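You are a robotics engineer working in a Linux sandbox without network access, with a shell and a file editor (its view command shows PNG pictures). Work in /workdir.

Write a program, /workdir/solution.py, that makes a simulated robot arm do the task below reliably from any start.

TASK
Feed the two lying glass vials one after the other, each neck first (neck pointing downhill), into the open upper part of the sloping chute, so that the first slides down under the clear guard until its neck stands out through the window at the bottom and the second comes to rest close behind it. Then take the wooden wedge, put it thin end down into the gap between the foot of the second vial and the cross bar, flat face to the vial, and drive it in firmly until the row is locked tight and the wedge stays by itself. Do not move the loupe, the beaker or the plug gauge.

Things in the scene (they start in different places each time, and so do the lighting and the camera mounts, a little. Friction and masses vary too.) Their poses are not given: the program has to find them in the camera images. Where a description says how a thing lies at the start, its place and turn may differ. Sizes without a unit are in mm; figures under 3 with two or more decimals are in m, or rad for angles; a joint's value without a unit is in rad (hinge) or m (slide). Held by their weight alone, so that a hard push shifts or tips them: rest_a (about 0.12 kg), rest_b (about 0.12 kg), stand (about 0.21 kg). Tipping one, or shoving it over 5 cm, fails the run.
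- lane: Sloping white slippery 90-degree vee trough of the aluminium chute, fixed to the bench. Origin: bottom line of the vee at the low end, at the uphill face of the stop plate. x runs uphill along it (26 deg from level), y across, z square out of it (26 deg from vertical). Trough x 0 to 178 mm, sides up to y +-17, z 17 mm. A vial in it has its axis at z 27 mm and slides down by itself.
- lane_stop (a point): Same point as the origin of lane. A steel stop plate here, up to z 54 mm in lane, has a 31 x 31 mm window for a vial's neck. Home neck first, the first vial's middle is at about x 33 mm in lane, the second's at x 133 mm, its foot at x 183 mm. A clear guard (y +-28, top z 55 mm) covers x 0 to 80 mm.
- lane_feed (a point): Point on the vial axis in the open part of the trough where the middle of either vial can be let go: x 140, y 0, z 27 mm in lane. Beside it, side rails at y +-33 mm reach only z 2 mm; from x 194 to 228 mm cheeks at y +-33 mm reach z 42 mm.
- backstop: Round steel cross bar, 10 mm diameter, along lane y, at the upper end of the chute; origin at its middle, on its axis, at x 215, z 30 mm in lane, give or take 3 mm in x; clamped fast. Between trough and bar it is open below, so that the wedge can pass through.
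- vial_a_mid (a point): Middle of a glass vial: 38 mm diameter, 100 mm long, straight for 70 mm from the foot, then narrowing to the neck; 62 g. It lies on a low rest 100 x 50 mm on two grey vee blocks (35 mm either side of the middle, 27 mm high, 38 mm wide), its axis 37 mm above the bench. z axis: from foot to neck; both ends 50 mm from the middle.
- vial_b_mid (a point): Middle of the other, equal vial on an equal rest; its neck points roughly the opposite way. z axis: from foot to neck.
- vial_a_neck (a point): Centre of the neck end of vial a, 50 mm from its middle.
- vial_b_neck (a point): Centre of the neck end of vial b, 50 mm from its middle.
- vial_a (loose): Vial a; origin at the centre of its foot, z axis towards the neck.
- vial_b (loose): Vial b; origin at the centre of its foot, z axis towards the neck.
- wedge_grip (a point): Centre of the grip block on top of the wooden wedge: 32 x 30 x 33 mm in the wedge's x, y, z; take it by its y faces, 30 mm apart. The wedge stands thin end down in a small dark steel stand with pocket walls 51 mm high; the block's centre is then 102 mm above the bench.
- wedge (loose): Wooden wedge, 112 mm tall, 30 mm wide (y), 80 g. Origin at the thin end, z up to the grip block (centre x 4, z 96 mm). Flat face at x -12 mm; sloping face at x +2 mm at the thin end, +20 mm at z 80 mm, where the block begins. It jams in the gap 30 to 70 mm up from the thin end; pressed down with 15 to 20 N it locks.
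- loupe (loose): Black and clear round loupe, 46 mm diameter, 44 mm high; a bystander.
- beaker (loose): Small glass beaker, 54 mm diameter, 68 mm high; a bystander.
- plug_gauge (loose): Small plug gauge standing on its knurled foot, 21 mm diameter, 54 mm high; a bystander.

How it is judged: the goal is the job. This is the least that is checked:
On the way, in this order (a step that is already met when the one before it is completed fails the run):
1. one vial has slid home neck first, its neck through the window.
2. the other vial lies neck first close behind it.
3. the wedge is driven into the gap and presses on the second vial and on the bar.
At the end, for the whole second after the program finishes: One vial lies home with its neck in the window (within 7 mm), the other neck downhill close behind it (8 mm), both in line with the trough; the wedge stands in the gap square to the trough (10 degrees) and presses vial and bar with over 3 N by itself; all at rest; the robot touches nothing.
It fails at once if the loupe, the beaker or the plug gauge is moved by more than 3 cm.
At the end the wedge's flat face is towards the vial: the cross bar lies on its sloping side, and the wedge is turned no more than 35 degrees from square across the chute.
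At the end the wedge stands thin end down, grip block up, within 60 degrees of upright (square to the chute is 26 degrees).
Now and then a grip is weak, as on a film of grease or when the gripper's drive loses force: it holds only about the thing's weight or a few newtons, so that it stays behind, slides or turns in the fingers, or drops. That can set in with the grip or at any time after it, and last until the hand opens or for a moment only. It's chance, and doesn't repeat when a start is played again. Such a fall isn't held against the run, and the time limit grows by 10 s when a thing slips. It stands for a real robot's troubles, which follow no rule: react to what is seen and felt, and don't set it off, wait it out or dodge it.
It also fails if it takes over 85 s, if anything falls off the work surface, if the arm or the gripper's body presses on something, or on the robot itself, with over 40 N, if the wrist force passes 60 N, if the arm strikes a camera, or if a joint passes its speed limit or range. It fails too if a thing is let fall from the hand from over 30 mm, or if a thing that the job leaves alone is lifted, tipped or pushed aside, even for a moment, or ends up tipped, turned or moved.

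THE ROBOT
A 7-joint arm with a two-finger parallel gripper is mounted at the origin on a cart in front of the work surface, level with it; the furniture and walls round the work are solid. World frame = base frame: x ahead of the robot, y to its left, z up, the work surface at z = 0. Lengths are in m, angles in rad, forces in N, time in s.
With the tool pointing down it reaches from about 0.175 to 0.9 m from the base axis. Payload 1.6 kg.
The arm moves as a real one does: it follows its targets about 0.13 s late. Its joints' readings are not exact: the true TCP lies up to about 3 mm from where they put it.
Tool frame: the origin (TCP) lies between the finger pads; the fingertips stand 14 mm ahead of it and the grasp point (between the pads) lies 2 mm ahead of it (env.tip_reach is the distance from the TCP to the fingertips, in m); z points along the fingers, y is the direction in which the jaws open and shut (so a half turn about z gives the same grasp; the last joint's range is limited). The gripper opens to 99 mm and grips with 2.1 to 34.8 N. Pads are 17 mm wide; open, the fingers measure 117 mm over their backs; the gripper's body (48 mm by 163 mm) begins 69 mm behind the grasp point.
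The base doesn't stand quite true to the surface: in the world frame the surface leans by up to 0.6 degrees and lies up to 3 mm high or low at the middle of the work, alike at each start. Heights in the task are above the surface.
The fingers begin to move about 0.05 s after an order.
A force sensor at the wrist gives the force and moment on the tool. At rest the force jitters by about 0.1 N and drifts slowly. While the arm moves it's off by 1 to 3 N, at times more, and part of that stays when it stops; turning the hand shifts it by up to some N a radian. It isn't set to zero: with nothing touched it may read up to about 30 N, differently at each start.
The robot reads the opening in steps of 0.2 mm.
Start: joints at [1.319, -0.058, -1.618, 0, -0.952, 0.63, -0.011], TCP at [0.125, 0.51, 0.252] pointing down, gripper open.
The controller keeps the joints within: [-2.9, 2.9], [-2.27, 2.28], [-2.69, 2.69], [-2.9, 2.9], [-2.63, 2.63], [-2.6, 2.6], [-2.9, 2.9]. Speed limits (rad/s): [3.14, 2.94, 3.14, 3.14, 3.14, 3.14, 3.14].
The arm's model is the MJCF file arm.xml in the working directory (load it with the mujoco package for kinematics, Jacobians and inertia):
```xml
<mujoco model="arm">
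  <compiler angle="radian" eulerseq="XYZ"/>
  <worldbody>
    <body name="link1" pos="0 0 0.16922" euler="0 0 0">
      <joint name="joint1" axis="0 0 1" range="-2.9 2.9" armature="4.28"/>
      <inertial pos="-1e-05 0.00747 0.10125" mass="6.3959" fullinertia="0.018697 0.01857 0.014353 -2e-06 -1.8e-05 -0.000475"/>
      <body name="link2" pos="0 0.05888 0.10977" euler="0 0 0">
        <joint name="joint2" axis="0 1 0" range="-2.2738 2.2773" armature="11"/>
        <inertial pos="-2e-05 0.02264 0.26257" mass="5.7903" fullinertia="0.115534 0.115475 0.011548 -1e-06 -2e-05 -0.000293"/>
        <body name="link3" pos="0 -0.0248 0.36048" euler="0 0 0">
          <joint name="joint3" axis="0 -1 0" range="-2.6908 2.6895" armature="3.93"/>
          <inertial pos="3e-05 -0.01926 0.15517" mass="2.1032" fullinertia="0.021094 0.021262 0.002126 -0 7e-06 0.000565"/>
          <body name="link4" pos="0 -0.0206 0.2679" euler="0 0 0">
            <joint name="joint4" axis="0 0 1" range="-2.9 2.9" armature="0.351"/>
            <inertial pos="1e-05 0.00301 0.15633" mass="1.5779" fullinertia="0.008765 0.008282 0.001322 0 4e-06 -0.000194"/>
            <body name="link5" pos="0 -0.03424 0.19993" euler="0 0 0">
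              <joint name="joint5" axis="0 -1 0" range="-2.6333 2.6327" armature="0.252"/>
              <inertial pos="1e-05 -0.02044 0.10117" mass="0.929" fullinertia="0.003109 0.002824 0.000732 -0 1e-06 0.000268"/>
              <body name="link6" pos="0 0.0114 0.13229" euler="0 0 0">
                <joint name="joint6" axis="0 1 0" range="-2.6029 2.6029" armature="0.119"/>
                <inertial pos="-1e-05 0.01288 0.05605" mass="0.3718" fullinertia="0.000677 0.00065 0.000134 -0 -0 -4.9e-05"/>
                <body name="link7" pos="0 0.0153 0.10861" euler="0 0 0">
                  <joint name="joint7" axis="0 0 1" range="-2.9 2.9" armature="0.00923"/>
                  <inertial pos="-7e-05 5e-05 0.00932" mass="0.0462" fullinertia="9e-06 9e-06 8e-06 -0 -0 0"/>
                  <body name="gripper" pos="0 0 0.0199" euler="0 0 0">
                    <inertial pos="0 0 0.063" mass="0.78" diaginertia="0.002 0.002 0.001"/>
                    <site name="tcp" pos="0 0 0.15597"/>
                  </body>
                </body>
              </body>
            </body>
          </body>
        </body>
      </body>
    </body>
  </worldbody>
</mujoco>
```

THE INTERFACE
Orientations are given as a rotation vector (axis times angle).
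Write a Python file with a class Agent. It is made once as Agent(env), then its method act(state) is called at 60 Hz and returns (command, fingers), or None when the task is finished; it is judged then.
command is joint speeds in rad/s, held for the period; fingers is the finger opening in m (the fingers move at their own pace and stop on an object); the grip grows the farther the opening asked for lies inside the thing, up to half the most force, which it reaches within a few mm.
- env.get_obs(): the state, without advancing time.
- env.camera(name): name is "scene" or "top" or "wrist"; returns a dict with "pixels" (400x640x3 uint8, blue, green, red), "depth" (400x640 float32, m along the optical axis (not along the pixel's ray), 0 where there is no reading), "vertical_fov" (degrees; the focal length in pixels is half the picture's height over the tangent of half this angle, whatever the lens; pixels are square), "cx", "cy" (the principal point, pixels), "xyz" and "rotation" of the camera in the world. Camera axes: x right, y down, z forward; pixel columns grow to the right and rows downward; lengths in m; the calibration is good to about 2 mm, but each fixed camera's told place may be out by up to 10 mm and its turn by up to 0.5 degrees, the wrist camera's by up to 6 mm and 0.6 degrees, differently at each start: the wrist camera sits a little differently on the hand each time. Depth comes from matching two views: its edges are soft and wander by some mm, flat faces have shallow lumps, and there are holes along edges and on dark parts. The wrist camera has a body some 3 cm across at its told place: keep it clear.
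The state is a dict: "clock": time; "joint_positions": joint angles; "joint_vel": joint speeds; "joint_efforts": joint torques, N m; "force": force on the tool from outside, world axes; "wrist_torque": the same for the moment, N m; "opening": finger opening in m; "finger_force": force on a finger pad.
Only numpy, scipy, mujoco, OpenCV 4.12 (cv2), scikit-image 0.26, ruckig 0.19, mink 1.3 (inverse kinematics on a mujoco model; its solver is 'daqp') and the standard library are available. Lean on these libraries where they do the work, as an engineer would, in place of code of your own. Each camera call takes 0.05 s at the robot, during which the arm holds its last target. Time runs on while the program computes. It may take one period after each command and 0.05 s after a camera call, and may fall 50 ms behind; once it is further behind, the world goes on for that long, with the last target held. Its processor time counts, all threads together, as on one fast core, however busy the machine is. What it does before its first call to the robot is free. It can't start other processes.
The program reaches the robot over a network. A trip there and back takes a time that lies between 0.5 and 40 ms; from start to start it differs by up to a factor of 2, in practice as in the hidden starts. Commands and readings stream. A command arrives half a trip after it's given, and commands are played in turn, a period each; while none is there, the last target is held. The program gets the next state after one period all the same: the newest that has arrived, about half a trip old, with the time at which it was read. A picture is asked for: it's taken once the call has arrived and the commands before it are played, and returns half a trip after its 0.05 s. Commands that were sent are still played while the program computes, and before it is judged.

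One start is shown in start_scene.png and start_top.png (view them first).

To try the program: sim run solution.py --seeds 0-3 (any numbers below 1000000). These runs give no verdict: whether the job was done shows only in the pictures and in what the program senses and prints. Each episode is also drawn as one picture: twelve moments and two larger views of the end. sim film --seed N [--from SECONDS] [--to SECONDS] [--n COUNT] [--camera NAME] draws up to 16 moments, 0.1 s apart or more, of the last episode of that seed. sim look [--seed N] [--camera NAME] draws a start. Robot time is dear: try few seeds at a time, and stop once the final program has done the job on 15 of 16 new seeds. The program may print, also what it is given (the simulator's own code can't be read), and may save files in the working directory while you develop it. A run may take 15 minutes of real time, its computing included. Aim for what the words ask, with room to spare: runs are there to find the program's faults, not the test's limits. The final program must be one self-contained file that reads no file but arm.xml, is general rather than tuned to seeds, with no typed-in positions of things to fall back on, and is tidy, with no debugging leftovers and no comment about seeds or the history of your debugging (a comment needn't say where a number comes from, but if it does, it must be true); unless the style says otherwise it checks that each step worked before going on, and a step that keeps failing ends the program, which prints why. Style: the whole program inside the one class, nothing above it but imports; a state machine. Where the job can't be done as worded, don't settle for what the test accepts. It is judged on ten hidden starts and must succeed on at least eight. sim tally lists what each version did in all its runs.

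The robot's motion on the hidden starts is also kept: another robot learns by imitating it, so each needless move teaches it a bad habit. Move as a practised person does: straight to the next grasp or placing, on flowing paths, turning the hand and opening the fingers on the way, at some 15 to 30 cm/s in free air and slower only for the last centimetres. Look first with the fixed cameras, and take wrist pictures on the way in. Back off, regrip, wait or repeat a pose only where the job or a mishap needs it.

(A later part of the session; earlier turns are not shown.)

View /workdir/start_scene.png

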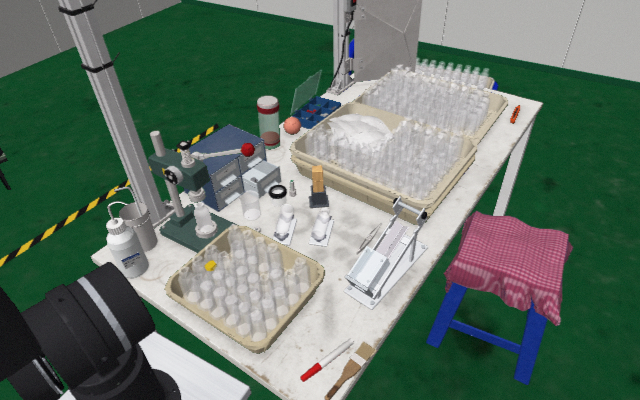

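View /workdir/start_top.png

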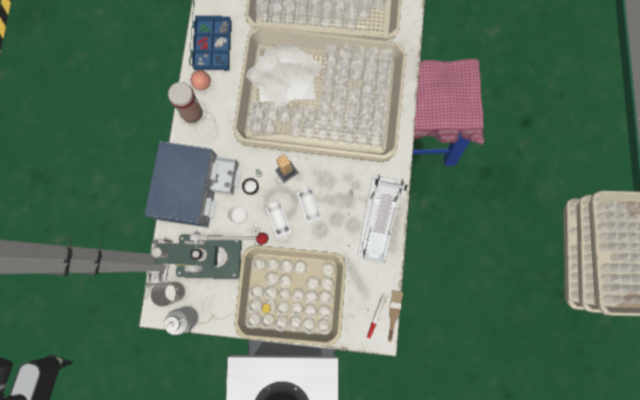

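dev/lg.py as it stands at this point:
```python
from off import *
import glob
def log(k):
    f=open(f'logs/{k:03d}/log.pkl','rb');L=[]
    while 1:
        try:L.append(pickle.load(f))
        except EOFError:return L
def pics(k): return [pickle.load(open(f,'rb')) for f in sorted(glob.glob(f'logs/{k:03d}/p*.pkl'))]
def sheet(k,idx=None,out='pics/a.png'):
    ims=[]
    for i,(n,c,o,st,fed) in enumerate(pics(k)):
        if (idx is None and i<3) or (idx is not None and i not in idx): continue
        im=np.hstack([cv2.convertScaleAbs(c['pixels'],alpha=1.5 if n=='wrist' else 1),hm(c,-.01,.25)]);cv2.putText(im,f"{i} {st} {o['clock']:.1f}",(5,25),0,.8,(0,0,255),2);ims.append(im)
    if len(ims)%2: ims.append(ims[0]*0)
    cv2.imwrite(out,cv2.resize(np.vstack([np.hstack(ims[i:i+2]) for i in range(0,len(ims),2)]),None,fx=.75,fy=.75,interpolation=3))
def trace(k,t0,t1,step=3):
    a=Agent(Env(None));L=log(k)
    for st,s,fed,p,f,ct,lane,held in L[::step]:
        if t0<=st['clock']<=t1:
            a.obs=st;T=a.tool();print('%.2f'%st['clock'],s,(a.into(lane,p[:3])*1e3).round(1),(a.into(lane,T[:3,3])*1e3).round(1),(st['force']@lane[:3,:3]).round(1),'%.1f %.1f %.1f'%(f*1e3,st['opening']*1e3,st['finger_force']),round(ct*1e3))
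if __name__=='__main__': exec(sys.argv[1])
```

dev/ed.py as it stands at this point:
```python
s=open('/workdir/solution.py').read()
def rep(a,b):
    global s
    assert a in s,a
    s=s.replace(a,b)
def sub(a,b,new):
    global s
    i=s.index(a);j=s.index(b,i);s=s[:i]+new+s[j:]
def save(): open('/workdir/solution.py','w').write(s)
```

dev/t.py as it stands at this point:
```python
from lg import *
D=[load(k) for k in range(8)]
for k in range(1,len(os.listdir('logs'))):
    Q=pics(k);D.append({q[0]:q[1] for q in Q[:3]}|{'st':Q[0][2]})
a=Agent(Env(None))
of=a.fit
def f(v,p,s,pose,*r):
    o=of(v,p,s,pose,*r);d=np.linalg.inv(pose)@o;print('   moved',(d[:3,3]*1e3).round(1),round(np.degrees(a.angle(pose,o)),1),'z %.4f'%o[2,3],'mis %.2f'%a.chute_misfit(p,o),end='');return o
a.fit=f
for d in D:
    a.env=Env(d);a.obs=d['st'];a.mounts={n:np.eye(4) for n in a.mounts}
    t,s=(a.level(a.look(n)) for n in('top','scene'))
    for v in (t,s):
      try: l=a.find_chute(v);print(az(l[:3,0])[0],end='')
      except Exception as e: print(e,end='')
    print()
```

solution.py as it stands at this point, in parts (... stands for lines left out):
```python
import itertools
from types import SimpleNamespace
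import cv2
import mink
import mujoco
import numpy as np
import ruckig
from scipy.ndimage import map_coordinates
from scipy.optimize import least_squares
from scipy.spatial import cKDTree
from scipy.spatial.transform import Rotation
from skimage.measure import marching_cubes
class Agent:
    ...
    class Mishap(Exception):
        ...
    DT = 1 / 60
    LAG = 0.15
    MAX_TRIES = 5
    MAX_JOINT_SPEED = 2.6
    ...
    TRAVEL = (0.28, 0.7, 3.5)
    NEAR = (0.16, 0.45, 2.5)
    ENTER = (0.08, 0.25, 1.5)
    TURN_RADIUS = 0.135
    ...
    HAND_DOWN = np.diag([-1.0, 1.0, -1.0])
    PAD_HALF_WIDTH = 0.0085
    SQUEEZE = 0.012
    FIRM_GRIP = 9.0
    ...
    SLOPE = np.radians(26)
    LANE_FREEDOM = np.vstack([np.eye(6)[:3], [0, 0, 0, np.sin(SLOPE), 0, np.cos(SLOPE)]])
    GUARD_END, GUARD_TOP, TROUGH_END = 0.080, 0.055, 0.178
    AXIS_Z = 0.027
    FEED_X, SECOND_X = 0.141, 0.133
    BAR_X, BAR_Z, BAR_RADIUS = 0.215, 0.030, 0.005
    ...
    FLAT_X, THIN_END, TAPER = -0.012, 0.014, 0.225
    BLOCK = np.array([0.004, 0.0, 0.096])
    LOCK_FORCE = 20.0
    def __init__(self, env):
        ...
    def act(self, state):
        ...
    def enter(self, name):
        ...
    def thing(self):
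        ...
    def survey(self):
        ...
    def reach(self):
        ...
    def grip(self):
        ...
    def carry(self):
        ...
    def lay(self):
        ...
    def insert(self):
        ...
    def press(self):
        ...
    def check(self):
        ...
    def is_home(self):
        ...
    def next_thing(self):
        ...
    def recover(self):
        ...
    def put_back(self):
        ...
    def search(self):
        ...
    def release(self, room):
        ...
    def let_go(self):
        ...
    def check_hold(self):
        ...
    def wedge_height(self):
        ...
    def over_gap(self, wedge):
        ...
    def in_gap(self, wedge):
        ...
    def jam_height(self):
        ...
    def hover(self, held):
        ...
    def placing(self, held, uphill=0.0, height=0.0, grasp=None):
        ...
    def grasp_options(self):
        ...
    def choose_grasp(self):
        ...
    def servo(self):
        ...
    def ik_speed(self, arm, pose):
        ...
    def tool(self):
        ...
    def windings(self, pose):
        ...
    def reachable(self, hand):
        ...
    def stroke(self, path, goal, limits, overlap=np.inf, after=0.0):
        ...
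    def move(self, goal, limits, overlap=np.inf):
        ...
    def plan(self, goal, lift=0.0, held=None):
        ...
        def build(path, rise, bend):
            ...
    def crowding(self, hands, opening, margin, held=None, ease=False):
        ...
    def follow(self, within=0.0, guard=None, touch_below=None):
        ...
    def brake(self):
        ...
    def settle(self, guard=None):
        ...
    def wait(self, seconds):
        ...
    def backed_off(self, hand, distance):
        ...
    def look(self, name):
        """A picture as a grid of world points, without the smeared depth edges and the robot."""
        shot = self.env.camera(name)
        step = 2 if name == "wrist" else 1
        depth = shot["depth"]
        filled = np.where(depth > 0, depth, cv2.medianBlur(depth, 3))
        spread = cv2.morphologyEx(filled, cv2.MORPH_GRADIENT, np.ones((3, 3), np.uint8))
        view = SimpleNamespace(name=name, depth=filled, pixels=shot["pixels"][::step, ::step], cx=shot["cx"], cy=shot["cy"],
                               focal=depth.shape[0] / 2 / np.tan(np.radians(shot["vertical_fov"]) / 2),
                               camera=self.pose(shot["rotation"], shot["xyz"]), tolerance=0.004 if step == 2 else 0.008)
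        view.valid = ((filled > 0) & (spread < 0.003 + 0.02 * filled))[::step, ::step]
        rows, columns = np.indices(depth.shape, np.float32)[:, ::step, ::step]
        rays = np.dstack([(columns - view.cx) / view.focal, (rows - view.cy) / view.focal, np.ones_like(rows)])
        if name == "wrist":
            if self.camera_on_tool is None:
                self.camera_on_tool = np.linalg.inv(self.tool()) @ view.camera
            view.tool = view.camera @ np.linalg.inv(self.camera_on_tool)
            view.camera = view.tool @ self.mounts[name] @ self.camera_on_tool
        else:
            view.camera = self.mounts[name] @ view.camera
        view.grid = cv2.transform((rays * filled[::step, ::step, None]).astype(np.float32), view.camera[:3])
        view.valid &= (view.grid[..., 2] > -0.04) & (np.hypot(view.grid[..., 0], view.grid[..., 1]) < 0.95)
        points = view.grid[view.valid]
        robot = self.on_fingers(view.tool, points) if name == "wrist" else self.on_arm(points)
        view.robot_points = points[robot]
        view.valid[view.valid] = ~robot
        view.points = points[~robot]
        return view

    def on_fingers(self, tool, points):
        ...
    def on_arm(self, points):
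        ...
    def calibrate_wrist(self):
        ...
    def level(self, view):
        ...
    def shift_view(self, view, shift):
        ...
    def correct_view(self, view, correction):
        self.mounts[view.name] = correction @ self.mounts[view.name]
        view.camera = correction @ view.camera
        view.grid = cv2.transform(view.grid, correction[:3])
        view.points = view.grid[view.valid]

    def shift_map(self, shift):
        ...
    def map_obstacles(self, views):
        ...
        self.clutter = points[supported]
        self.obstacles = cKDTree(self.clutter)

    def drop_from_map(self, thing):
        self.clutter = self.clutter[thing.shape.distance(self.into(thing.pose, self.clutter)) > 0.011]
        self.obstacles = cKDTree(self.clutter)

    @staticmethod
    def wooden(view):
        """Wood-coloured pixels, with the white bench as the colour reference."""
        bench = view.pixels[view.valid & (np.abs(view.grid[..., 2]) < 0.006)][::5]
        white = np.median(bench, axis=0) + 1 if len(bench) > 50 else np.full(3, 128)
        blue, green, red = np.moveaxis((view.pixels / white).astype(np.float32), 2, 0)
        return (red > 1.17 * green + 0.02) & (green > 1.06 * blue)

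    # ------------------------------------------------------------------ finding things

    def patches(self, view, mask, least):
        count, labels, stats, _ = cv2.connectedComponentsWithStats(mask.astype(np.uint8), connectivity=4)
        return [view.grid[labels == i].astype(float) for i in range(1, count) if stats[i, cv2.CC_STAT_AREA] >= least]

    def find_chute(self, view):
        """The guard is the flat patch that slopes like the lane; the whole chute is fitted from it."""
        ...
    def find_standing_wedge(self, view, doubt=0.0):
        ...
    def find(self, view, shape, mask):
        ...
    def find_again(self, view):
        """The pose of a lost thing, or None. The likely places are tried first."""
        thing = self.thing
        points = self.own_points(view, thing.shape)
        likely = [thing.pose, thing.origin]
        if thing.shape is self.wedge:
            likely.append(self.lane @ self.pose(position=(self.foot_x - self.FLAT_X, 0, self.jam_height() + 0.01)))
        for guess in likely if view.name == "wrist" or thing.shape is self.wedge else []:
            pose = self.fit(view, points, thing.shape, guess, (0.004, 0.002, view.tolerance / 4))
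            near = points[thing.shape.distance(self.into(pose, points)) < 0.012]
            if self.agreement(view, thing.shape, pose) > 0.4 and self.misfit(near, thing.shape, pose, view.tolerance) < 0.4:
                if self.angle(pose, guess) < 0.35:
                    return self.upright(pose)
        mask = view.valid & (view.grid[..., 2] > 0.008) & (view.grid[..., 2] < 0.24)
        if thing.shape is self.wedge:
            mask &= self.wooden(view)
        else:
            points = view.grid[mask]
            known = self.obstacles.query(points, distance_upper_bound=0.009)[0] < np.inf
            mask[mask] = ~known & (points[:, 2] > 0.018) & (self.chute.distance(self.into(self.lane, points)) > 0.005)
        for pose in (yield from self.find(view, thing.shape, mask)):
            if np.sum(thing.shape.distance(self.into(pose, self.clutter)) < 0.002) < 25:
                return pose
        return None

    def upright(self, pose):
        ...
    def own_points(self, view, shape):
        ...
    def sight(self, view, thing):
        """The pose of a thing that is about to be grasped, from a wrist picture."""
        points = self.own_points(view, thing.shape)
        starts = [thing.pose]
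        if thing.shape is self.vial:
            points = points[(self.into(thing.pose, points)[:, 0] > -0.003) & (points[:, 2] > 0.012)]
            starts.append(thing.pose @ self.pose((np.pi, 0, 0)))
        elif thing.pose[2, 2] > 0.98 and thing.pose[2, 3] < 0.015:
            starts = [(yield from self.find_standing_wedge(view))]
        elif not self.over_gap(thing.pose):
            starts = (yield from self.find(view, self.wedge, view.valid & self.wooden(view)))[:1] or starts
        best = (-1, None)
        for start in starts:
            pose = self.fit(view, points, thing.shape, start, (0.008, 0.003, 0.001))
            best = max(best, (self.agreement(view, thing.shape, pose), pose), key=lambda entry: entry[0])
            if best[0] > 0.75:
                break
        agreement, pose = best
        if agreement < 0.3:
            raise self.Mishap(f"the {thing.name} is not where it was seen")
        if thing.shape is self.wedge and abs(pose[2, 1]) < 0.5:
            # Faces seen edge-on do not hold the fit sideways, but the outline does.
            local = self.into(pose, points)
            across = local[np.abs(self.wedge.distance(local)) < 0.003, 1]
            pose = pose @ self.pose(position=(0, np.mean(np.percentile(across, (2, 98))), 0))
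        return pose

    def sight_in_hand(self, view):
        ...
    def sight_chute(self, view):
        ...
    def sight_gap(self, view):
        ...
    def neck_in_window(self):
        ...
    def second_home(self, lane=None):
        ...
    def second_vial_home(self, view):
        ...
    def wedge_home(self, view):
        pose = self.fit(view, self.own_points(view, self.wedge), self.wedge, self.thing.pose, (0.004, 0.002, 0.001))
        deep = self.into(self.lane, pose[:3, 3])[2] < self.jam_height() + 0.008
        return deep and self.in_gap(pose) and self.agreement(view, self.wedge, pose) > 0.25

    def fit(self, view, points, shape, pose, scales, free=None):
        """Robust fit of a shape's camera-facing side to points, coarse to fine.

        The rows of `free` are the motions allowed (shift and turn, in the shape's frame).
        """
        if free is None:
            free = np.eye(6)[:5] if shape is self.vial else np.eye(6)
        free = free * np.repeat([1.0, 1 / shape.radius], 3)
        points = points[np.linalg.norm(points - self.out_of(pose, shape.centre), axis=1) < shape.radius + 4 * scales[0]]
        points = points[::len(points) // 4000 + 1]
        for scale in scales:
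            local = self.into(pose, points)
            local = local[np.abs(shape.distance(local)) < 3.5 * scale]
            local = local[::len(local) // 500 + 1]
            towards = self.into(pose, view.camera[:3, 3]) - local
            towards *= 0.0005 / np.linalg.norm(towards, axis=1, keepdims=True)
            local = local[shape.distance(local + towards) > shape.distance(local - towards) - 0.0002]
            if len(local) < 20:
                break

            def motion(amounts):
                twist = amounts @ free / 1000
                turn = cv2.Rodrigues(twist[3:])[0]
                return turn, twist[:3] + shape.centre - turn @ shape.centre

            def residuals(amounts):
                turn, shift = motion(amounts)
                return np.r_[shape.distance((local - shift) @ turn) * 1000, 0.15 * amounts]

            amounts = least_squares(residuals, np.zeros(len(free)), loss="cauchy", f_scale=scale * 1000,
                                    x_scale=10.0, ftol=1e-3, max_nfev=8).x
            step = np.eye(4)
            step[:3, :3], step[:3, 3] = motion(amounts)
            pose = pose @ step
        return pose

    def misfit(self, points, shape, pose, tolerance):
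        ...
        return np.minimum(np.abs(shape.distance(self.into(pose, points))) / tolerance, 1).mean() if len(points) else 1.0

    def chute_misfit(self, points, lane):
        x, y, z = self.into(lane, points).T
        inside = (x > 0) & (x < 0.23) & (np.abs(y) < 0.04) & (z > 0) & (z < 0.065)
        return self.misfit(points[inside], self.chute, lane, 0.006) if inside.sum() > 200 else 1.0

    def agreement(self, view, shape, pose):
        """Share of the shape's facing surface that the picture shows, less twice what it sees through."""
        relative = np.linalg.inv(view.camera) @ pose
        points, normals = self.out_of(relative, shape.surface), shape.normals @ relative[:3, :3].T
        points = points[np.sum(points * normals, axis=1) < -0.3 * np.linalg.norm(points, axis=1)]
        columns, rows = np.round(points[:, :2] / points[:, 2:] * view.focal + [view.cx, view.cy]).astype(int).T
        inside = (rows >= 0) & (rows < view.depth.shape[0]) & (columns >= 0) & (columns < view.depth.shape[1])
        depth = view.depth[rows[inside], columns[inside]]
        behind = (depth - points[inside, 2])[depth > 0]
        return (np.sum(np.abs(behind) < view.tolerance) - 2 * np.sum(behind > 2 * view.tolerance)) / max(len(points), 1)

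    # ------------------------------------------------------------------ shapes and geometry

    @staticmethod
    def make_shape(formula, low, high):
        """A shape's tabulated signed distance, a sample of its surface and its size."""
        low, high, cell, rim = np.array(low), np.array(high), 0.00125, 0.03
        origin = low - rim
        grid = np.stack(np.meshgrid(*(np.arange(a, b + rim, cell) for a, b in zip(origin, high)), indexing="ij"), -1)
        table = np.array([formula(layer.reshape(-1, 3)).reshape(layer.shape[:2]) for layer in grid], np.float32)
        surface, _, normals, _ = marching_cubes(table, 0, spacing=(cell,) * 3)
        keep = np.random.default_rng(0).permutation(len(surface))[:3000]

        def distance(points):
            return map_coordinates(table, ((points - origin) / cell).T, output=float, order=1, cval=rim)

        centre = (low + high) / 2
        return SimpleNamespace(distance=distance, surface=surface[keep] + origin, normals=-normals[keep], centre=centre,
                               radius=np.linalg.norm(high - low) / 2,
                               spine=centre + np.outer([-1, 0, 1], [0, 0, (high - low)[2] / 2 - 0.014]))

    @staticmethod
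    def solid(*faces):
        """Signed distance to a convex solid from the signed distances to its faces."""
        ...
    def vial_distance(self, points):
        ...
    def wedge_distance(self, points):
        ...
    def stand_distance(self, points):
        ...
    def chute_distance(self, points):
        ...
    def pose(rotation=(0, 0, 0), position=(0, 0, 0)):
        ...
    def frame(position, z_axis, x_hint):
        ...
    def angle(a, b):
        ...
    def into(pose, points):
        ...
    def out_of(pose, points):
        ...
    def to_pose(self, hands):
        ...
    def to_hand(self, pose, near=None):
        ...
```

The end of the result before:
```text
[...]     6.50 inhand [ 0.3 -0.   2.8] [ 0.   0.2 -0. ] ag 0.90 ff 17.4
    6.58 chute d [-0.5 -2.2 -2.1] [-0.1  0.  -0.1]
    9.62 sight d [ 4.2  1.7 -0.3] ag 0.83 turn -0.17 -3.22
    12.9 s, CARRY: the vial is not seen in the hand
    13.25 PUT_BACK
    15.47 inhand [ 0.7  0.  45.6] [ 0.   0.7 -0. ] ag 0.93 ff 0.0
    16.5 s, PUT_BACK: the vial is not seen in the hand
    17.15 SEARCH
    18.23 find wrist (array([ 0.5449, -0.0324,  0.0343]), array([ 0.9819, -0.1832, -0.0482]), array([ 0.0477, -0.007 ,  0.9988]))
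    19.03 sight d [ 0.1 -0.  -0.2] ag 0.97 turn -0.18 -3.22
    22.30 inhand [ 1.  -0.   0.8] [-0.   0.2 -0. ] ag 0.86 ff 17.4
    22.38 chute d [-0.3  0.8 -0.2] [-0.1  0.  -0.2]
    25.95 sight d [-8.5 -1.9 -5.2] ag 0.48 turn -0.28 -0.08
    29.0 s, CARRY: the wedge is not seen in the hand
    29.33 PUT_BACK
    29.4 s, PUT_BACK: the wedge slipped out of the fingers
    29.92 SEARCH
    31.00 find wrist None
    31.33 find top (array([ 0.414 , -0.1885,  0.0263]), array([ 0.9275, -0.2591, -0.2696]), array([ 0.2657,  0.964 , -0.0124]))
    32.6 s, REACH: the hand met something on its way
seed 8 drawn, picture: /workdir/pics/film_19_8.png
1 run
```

```bash
cd /workdir; sim film --seed 8 --from 28 --to 32.7 --n 12; python dev/lg.py "print([(i,q[0],q[3],round(q[2]['clock'],1)) for i,q in enumerate(pics(8))]);sheet(8,range(10,20));trace(9,31.3,33,5)"
```

View /workdir/pics/a.png

View /workdir/pics/film_19_8.png

```text
picture: /workdir/pics/part_1_8.png
[(0, 'wrist', 'SURVEY', 0.0), (1, 'top', 'SURVEY', 0.0), (2, 'scene', 'SURVEY', 0.0), (3, 'wrist', 'REACH', 4.0), (4, 'wrist', 'CARRY', 7.1), (5, 'scene', 'CHECK', 8.8), (6, 'wrist', 'REACH', 10.2), (7, 'wrist', 'CARRY', 12.9), (8, 'wrist', 'CHECK', 14.6), (9, 'wrist', 'REACH', 15.9), (10, 'wrist', 'CARRY', 18.7), (11, 'wrist', 'SEARCH', 20.5), (12, 'wrist', 'REACH', 22.6), (13, 'wrist', 'CARRY', 26.1), (14, 'wrist', 'SEARCH', 29.0), (15, 'wrist', 'REACH', 30.1), (16, 'wrist', 'CARRY', 32.1), (17, 'wrist', 'CHECK', 35.9), (18, 'wrist', 'CHECK', 36.1), (19, 'wrist', 'SEARCH', 37.6), (20, 'wrist', 'REACH', 38.0), (21, 'wrist', 'CARRY', 40.1), (22, 'wrist', 'CHECK', 44.5), (23, 'wrist', 'CHECK', 44.7), (24, 'wrist', 'SEARCH', 46.2), (25, 'wrist', 'REACH', 46.6), (26, 'wrist', 'CARRY', 48.7), (27, 'wrist', 'CARRY', 49.4)]
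31.30 SEARCH [207.9   7.  195.4] [208.3   6.8 195.9] [1.  3.3 5. ] 42.0 42.0 0.0 19
31.38 REACH [207.9   7.  195.4] [208.4   6.8 195.9] [1.1 3.2 4.9] 42.0 42.0 0.0 10
31.47 REACH [207.9   7.  195.4] [208.4   6.8 195.9] [1.  3.2 4.9] 56.0 42.0 0.0 0
31.55 REACH [208.1   7.  194.6] [208.4   6.8 195.9] [1.2 3.1 4.9] 56.0 45.0 0.0 0
31.63 REACH [209.    7.1 191.2] [208.4   6.8 195.9] [1.1 3.6 4.9] 56.0 54.0 0.0 0
31.72 REACH [211.    7.2 183.8] [208.2   6.8 195.5] [0.7 3.3 5.4] 56.0 55.6 0.0 0
31.80 REACH [214.2   7.5 171.9] [209.    6.9 193. ] [0.7 3.6 5.2] 56.0 56.0 0.0 0
31.88 REACH [218.4   7.9 156.1] [211.4   7.3 187.1] [0.6 2.8 6.4] 56.0 56.0 0.0 0
31.97 REACH [223.2   8.3 138. ] [215.4   7.7 176.7] [-0.  5.  6.] 56.0 56.0 0.0 0
32.05 REACH [227.8   8.9 119. ] [221.1   7.8 161.7] [2.  2.3 5.6] 56.0 56.0 0.0 0
32.13 REACH [230.8  10.3  99.5] [227.    7.6 142.4] [1.  2.2 5.3] 56.0 56.0 0.0 0
32.22 REACH [230.5  13.   79.9] [230.1   7.9 122.4] [4.2 1.9 6.8] 56.0 56.0 0.0 0
32.30 REACH [226.4  17.3  60.8] [231.1   9.  105.8] [3.8 1.4 5. ] 56.0 56.0 0.0 0
32.38 REACH [218.4  23.   42.4] [231.1  10.4  93. ] [3.6 2.8 7.6] 56.0 56.0 0.0 0
32.47 REACH [207.3  30.   24.5] [230.   12.1  81. ] [3.1 3.4 8.4] 56.0 56.0 0.0 0
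32.55 REACH [194.7  37.6   6.6] [225.4  15.4  60.2] [3.6 3.5 6.9] 56.0 56.0 0.0 0
32.63 RECOVER [184.4  43.7  -7.6] [211.6  24.6  36.6] [16.2 -6.3 48.8] 56.0 56.0 17.3 0
```

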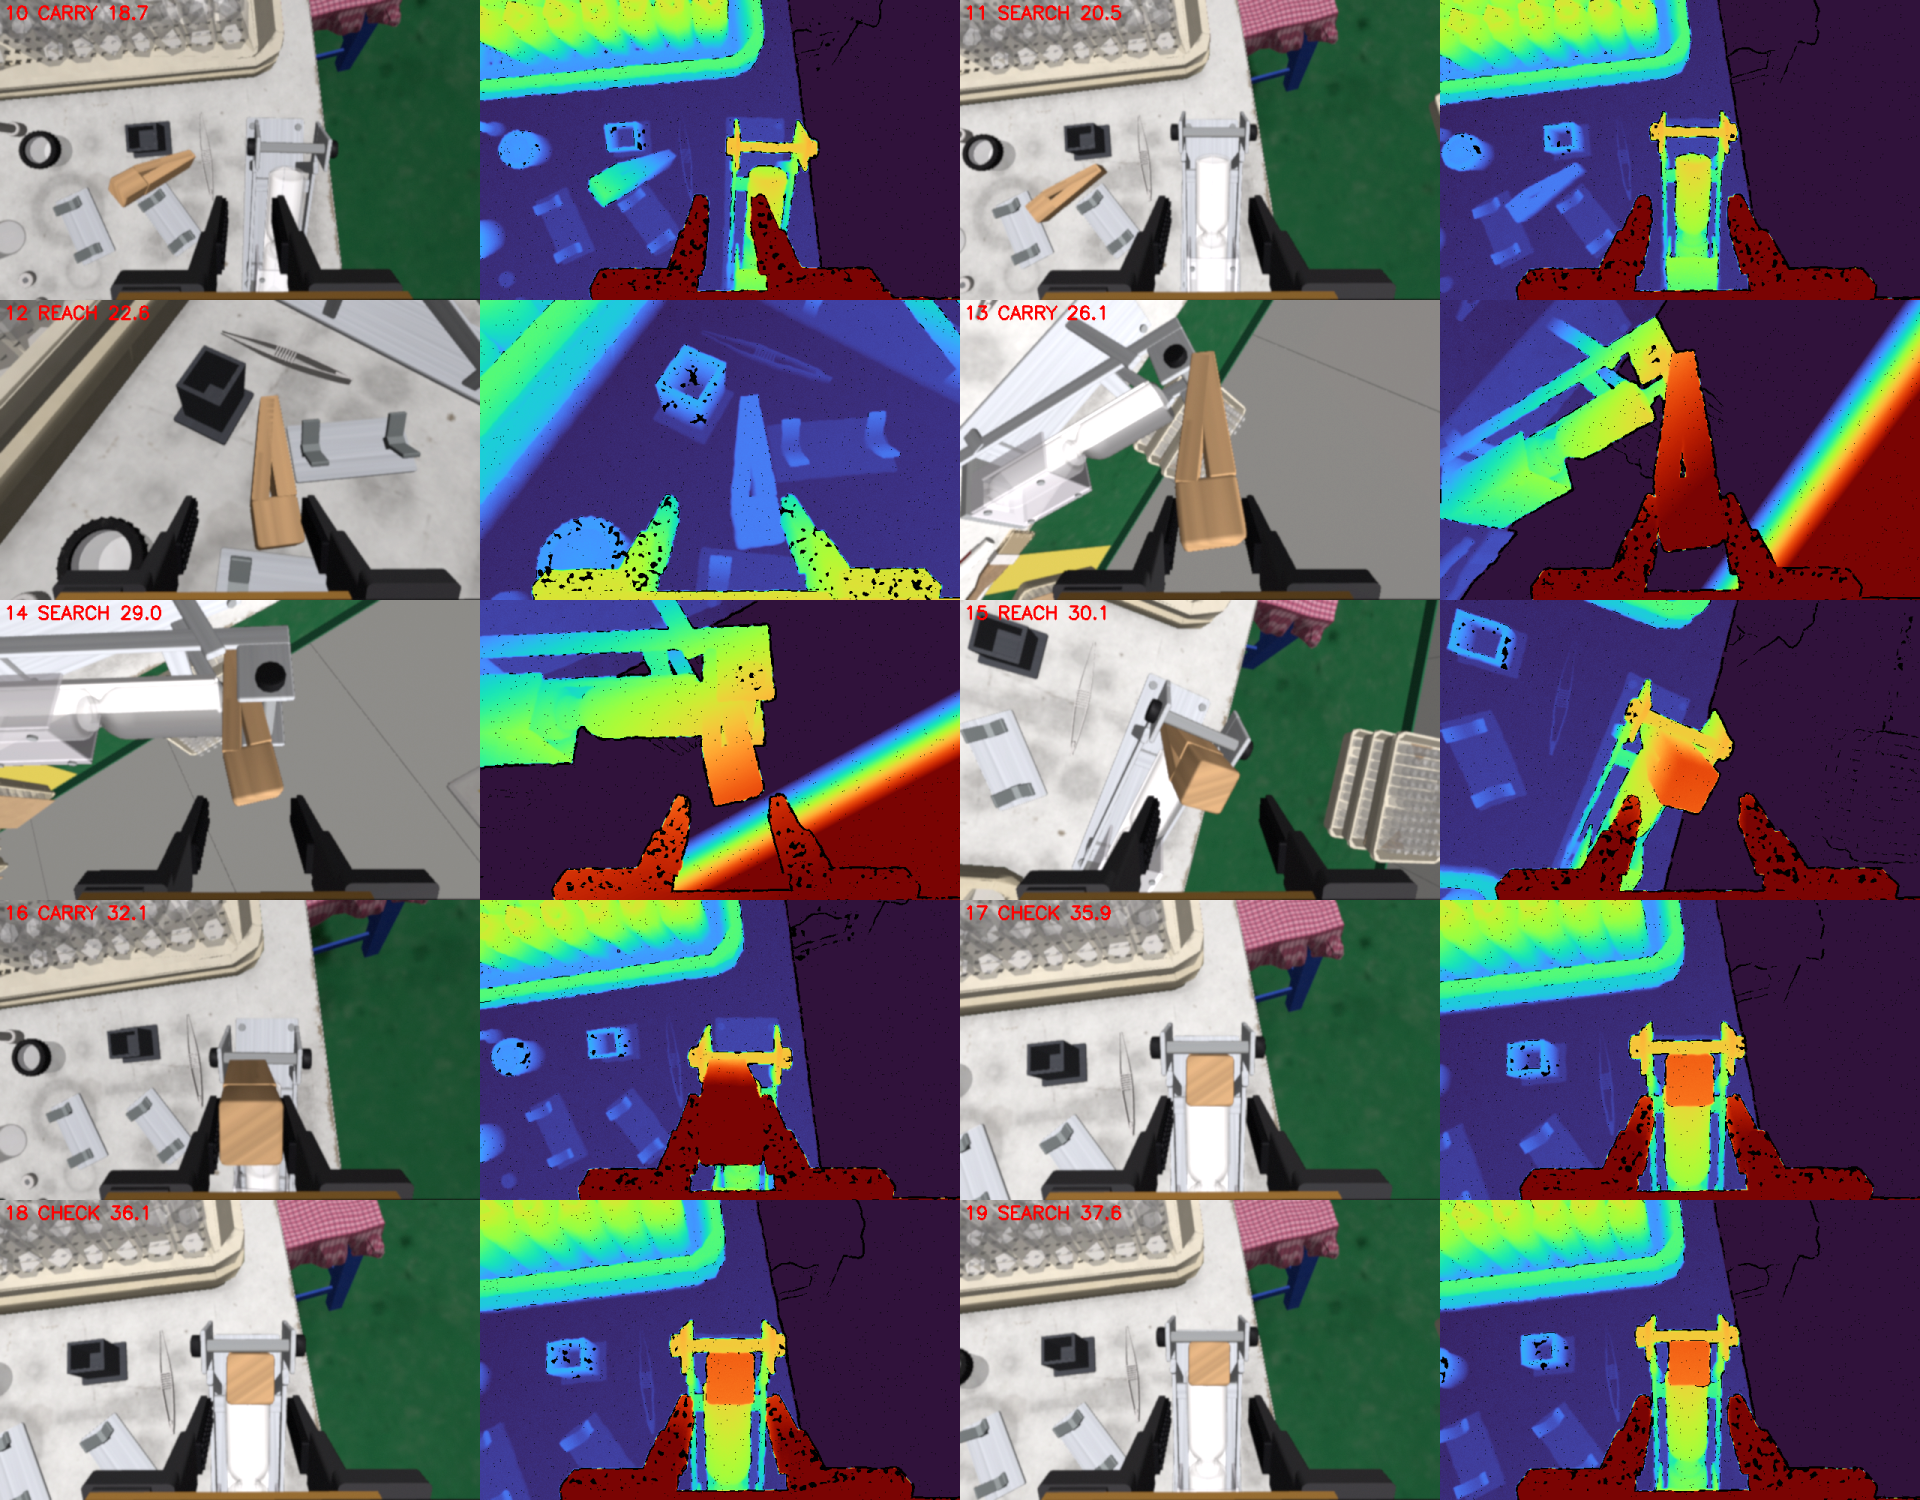

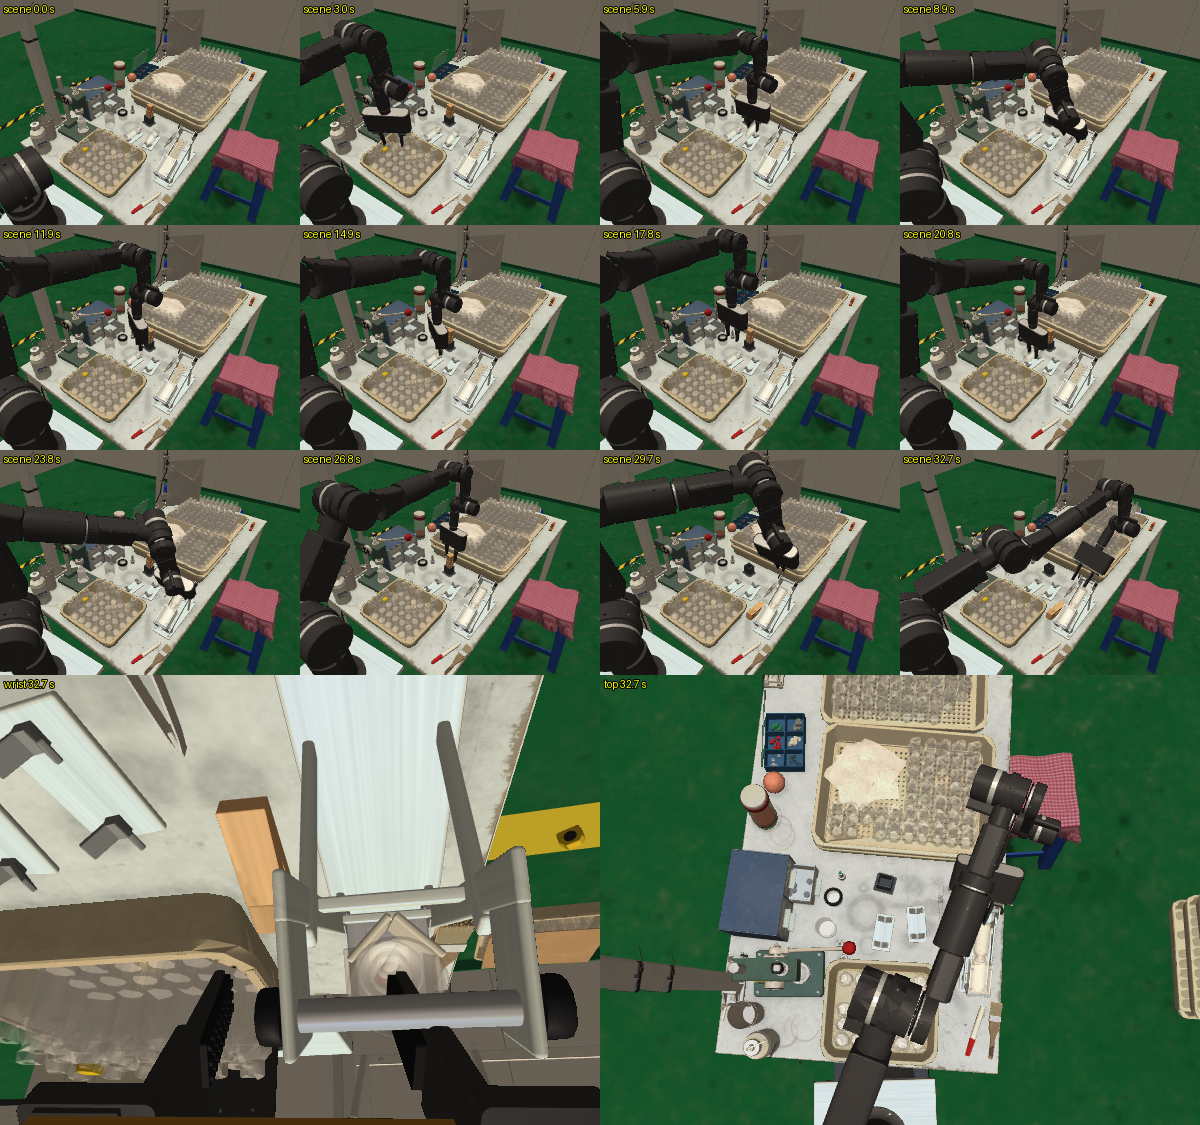

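```bash
cd /workdir/dev; cat > e4.py <<'E'
from ed import *
sub("    @staticmethod\n    def wooden","    # ------------------------------------------------------------------ finding",'''    @staticmethod
    def mark_wood(view):
        """Mark wood-coloured pixels, with the white bench as the colour reference."""
        bench = view.pixels[view.valid & (np.abs(view.grid[..., 2]) < 0.008)][::5]
        white = np.median(bench, axis=0) + 1 if len(bench) > 50 else np.full(3, 128)
        blue, green, red = np.moveaxis(view.pixels.astype(np.float32) / white.astype(np.float32), 2, 0)
        view.wood = (red > 1.17 * green + 0.02) & (green > 1.06 * blue)
        view.to_wood = cv2.distanceTransform((~view.wood).astype(np.uint8), cv2.DIST_L2, 3)

''')
s_=open('/workdir/solution.py').read()
import ed,re
ed.s=re.sub(r'self\.wooden\((\w+)\)',r'\1.wood',ed.s)
rep("        view.points = points[~robot]\n","        view.points = points[~robot]\n        self.mark_wood(view)\n")
rep("        view.points = view.grid[view.valid]\n","        view.points = view.grid[view.valid]\n        self.mark_wood(view)\n")
rep("name=name, depth=filled,","name=name, step=step, depth=filled,")
rep('''        centre = (low + high) / 2
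        return SimpleNamespace(distance=distance, surface=surface[keep] + origin, normals=-normals[keep], centre=centre,
''','''        surface, normals = surface[keep] + origin, -normals[keep]
        edges = surface[distance(surface - 0.004 * normals) > -0.0012][:120]
        centre = (low + high) / 2
        return SimpleNamespace(distance=distance, surface=surface, normals=normals, edges=edges, centre=centre,
''')
rep('''            if len(local) < 20:
                break

''','''            if len(local) < 20:
                break
            edges = self.open_edges(view, pose) if shape is self.wedge else None

''')
rep('''                return np.r_[shape.distance((local - shift) @ turn) * 1000, 0.15 * amounts]
''','''                gaps = shape.distance((local - shift) @ turn)
                if edges is not None:
                    gaps = np.r_[gaps, 1.5 * self.overhang(view, pose, edges @ turn.T + shift)]
                return np.r_[gaps * 1000, 0.15 * amounts]
''')
rep("        The rows of `free`","        The wedge is also kept inside its outline in the colour picture.\n        The rows of `free`")
sub("    def agreement(self","    # ------------------------------------------------------------------ shapes",'''    def project(self, view, pose, points):
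        """Picture columns, rows and depths of points given in a frame."""
        x, y, z = self.into(view.camera, self.out_of(pose, points)).T
        return x / z * view.focal + view.cx, y / z * view.focal + view.cy, z

    def seen_beyond(self, view, pose, points):
        """How far behind each point the camera's depth reading lies; NaN where there is none."""
        columns, rows, depths = self.project(view, pose, points)
        read = map_coordinates(view.depth, (rows, columns), order=0)
        return np.where(read > 0, read - depths, np.nan)

    def overhang(self, view, pose, points):
        """How far points of the wedge stand outside the wood seen in the picture."""
        columns, rows, depths = self.project(view, pose, points)
        pixels = map_coordinates(view.to_wood, (rows / view.step, columns / view.step), output=float, order=1)
        return np.maximum(pixels - 0.5, 0) * view.step * depths / view.focal

    def open_edges(self, view, pose):
        """The wedge's edge points that nothing else hides."""
        edges = self.wedge.edges
        return edges[(self.overhang(view, pose, edges) == 0) | (self.seen_beyond(view, pose, edges) > view.tolerance / 2)]

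    def agreement(self, view, shape, pose):
        """Share of the shape's facing surface that the picture shows, less twice what it sees through."""
        towards = self.into(pose, view.camera[:3, 3]) - shape.surface
        facing = shape.surface[np.sum(towards * shape.normals, axis=1) > 0.3 * np.linalg.norm(towards, axis=1)]
        beyond = self.seen_beyond(view, pose, facing)
        return (np.sum(np.abs(beyond) < view.tolerance) - 2 * np.sum(beyond > 2 * view.tolerance)) / max(len(facing), 1)

    def wedge_error(self, view, pose, points):
        """Mean disagreement, in mm, of a wedge pose with the wood's depth and outline."""
        overhang = np.minimum(self.overhang(view, pose, self.open_edges(view, pose)), 0.01)
        return 1000 * (0.01 * self.misfit(points, self.wedge, pose, 0.01) + 2 * overhang.sum() / len(self.wedge.edges))

''')
sub("        if thing.shape is self.wedge and abs(pose[2, 1])","        return pose\n\n    def sight_in_hand","")
save()
E
python e4.py; cd ..; cat > dev/t.py <<'E'
from lg import *
def setup(k):
    Q=pics(k);L=log(k);e=Env({q[0]:q[1] for q in Q[:3]});a=Agent(e);a.obs=Q[0][2]
    a.act(a.obs);run(a.routine) if a.state=='SURVEY' else 0
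    def view(i):
        e.d={Q[i][0]:Q[i][1]};a.obs=Q[i][2];l=min(L,key=lambda l:abs(l[0]['clock']-a.obs['clock']-.1));a.lane=l[6];a.held=l[7];a.fed=l[2];return a.look(Q[i][0])
    return a,view,Q
if __name__=='__main__':
  for k,idx in ((8,(11,12,13,14,15,16,17,19)),(7,(10,11,12)),(2,(9,10,11))):
    a,view,Q=setup(k)
    for i in idx:
        v=view(i);ps=a.patches(v,v.valid&v.wood,60)
        if not ps: print(k,i,'none');continue
        patch=max(ps,key=lambda p:len(p)*(np.ptp(p,axis=0).max()<.13));c=patch.mean(0);ax=np.linalg.svd(patch-c,full_matrices=False)[2];tw=v.camera[:3,3]-c;c=c-.012*tw/np.linalg.norm(tw)
        out=[];t=time.process_time()
        for z in (ax[0],-ax[0],a.lane[:3,2],np.array([0,0,1.])):
          for sp in np.arange(4)*np.pi/2:
            p=a.frame(c,z,(.01,0,1) if abs(z[2])<.7 else a.lane[:3,0])@a.pose((0,0,sp))@a.pose(position=-a.wedge.centre)
            p=p@a.pose(position=(0,0,np.percentile(a.into(p,patch)[:,2],99)-.112))
            p=a.fit(v,patch,a.wedge,p,(.006,.002,.001));out.append((a.wedge_error(v,p,patch),a.agreement(v,a.wedge,p),p))
        out.sort(key=lambda o:o[0]);print(k,i,Q[i][3],len(patch),round(time.process_time()-t,2));u=[]
        for o in out:
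            if all(a.angle(o[2],q)>.5 for q in u) and len(u)<3: u.append(o[2]);print('    %.2f %.2f'%o[:2],o[2][:3,3],o[2][:3,2].round(2),o[2][:3,0].round(2))
E
python dev/t.py
```

```text
8 11 SEARCH 704 0.78
    0.95 0.65 [ 0.6308 -0.1336  0.0126] [-0.47  0.88 -0.  ] [ 0.88  0.47 -0.01]
    1.52 0.16 [ 0.5719 -0.0436  0.0126] [ 0.65 -0.76 -0.  ] [-0.76 -0.64  0.02]
    1.77 0.28 [ 0.5787 -0.0355  0.0128] [ 0.47 -0.88 -0.  ] [ 0.88  0.47 -0.01]
8 12 REACH 2238 0.87
    0.66 0.76 [ 0.6338 -0.1307  0.0124] [-0.49  0.87  0.01] [ 0.87  0.49 -0.02]
    1.01 0.77 [ 0.6238 -0.1359  0.0127] [-0.3   0.95  0.01] [-0.95 -0.3   0.02]
    1.09 0.19 [ 0.5888 -0.0317  0.0168] [ 0.3  -0.95 -0.01] [-0.02  0.   -1.  ]
8 13 CARRY 3217 0.89
    0.58 0.84 [ 0.6238 -0.2447  0.1799] [-0.64  0.12  0.76] [-0.62  0.51 -0.6 ]
    0.85 0.81 [ 0.6294 -0.2497  0.187 ] [-0.75  0.22  0.62] [ 0.48 -0.47  0.74]
    1.18 0.28 [ 0.5483 -0.2247  0.2606] [ 0.74 -0.21 -0.64] [-0.46 -0.85 -0.25]
8 14 SEARCH 2113 0.87
    0.50 0.57 [ 0.6147 -0.2859  0.0923] [-0.24 -0.06  0.97] [-0.95  0.23 -0.22]
    0.53 0.46 [ 0.6119 -0.2823  0.0919] [-0.25 -0.06  0.97] [-0.2  -0.97 -0.11]
    0.63 0.43 [ 0.5858 -0.279   0.201 ] [ 0.18 -0.15 -0.97] [ 0.25  0.96 -0.1 ]
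8 15 REACH 1710 0.79
    0.79 0.79 [ 0.6145 -0.2861  0.0937] [-0.26 -0.06  0.96] [-0.94  0.23 -0.24]
    1.00 0.79 [ 0.6129 -0.2828  0.0935] [-0.27 -0.06  0.96] [-0.21 -0.97 -0.11]
    1.16 0.77 [ 0.6126 -0.281   0.0933] [-0.28 -0.15  0.95] [0.16 0.97 0.2 ]
8 16 CARRY 1558 0.98
    0.42 0.89 [ 0.6028 -0.2838  0.1628] [-0.15 -0.05  0.99] [-0.23 -0.97 -0.09]
    0.45 0.82 [ 0.6028 -0.2836  0.1628] [-0.16 -0.07  0.98] [0.22 0.97 0.11]
    0.60 0.78 [ 0.606  -0.283   0.1634] [-0.16 -0.07  0.99] [-0.96  0.23 -0.14]
8 17 CHECK 952 0.94
    0.71 0.59 [ 0.6098 -0.2972  0.0823] [-0.22  0.06  0.97] [ 0.25  0.97 -0.01]
    0.71 0.48 [ 0.6138 -0.295   0.083 ] [-0.22  0.07  0.97] [-0.95  0.23 -0.23]
    0.72 0.64 [ 0.6107 -0.2935  0.0823] [-0.22  0.05  0.97] [-0.25 -0.97 -0.01]
8 19 SEARCH 708 0.83
    0.69 0.60 [ 0.6108 -0.2936  0.0823] [-0.22  0.05  0.97] [-0.26 -0.96 -0.01]
    0.71 0.55 [ 0.6138 -0.2944  0.083 ] [-0.22  0.06  0.97] [-0.95  0.19 -0.23]
    0.72 0.65 [ 0.6098 -0.2969  0.0822] [-0.22  0.06  0.97] [ 0.23  0.97 -0.01]
7 10 CARRY 1414 1.19
    0.75 0.90 [ 0.5996 -0.2359  0.1919] [-0.34  0.05  0.94] [ 0.93 -0.15  0.35]
    1.87 0.02 [ 0.479  -0.2237  0.2543] [ 0.93 -0.15  0.34] [ 0.34 -0.03 -0.94]
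    2.20 -0.03 [ 0.4828 -0.2181  0.2467] [ 0.93 -0.14  0.34] [-0.34  0.05  0.94]
7 11 SEARCH 1482 0.79
    0.68 0.73 [ 0.6204 -0.2918  0.0755] [-0.41  0.06  0.91] [ 0.89 -0.18  0.41]
    4.11 0.57 [ 0.6242 -0.2936  0.0774] [-0.4   0.08  0.91] [0.19 0.98 0.  ]
    4.84 -0.40 [ 0.4988 -0.269   0.1252] [ 0.89 -0.17  0.42] [0.19 0.98 0.  ]
7 12 REACH 1475 0.79
    0.71 0.77 [ 0.6201 -0.2916  0.0753] [-0.41  0.07  0.91] [ 0.89 -0.19  0.41]
    4.08 0.68 [ 0.6238 -0.2946  0.0772] [-0.4   0.08  0.91] [0.2  0.98 0.  ]
    5.00 -0.29 [ 0.4975 -0.2681  0.1283] [ 0.89 -0.18  0.41] [ 0.41 -0.07 -0.91]
2 9 REACH 862 0.85
    0.74 0.73 [0.6787 0.0028 0.0038] [ 0.06 -0.02  1.  ] [ 0.99 -0.14 -0.06]
    0.86 0.66 [ 0.6829 -0.0008  0.0034] [ 0.06 -0.02  1.  ] [0.15 0.99 0.01]
    2.27 0.61 [0.6825 0.0044 0.0036] [ 0.07 -0.04  1.  ] [-0.12 -0.99 -0.03]
2 10 CARRY 1414 0.99
    0.55 0.86 [ 0.5587 -0.2423  0.1955] [-0.37 -0.    0.93] [ 0.93 -0.04  0.37]
    3.48 -0.46 [ 0.4996 -0.2856  0.357 ] [ 0.36  0.45 -0.82] [-0.93  0.07 -0.37]
    3.95 -0.83 [ 0.5147 -0.2324  0.322 ] [ 0.33 -0.22 -0.92] [-0.14 -0.97  0.18]
2 11 CHECK 1124 0.9
    0.73 0.77 [ 0.5741 -0.286   0.0848] [-0.44 -0.    0.9 ] [ 0.9  -0.02  0.44]
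    4.12 0.62 [ 0.5782 -0.2877  0.0869] [-0.43  0.01  0.9 ] [ 0.03  1.   -0.  ]
    5.95 -0.52 [ 0.4476 -0.2845  0.1348] [ 0.9  -0.02  0.44] [ 0.44  0.   -0.9 ]
```

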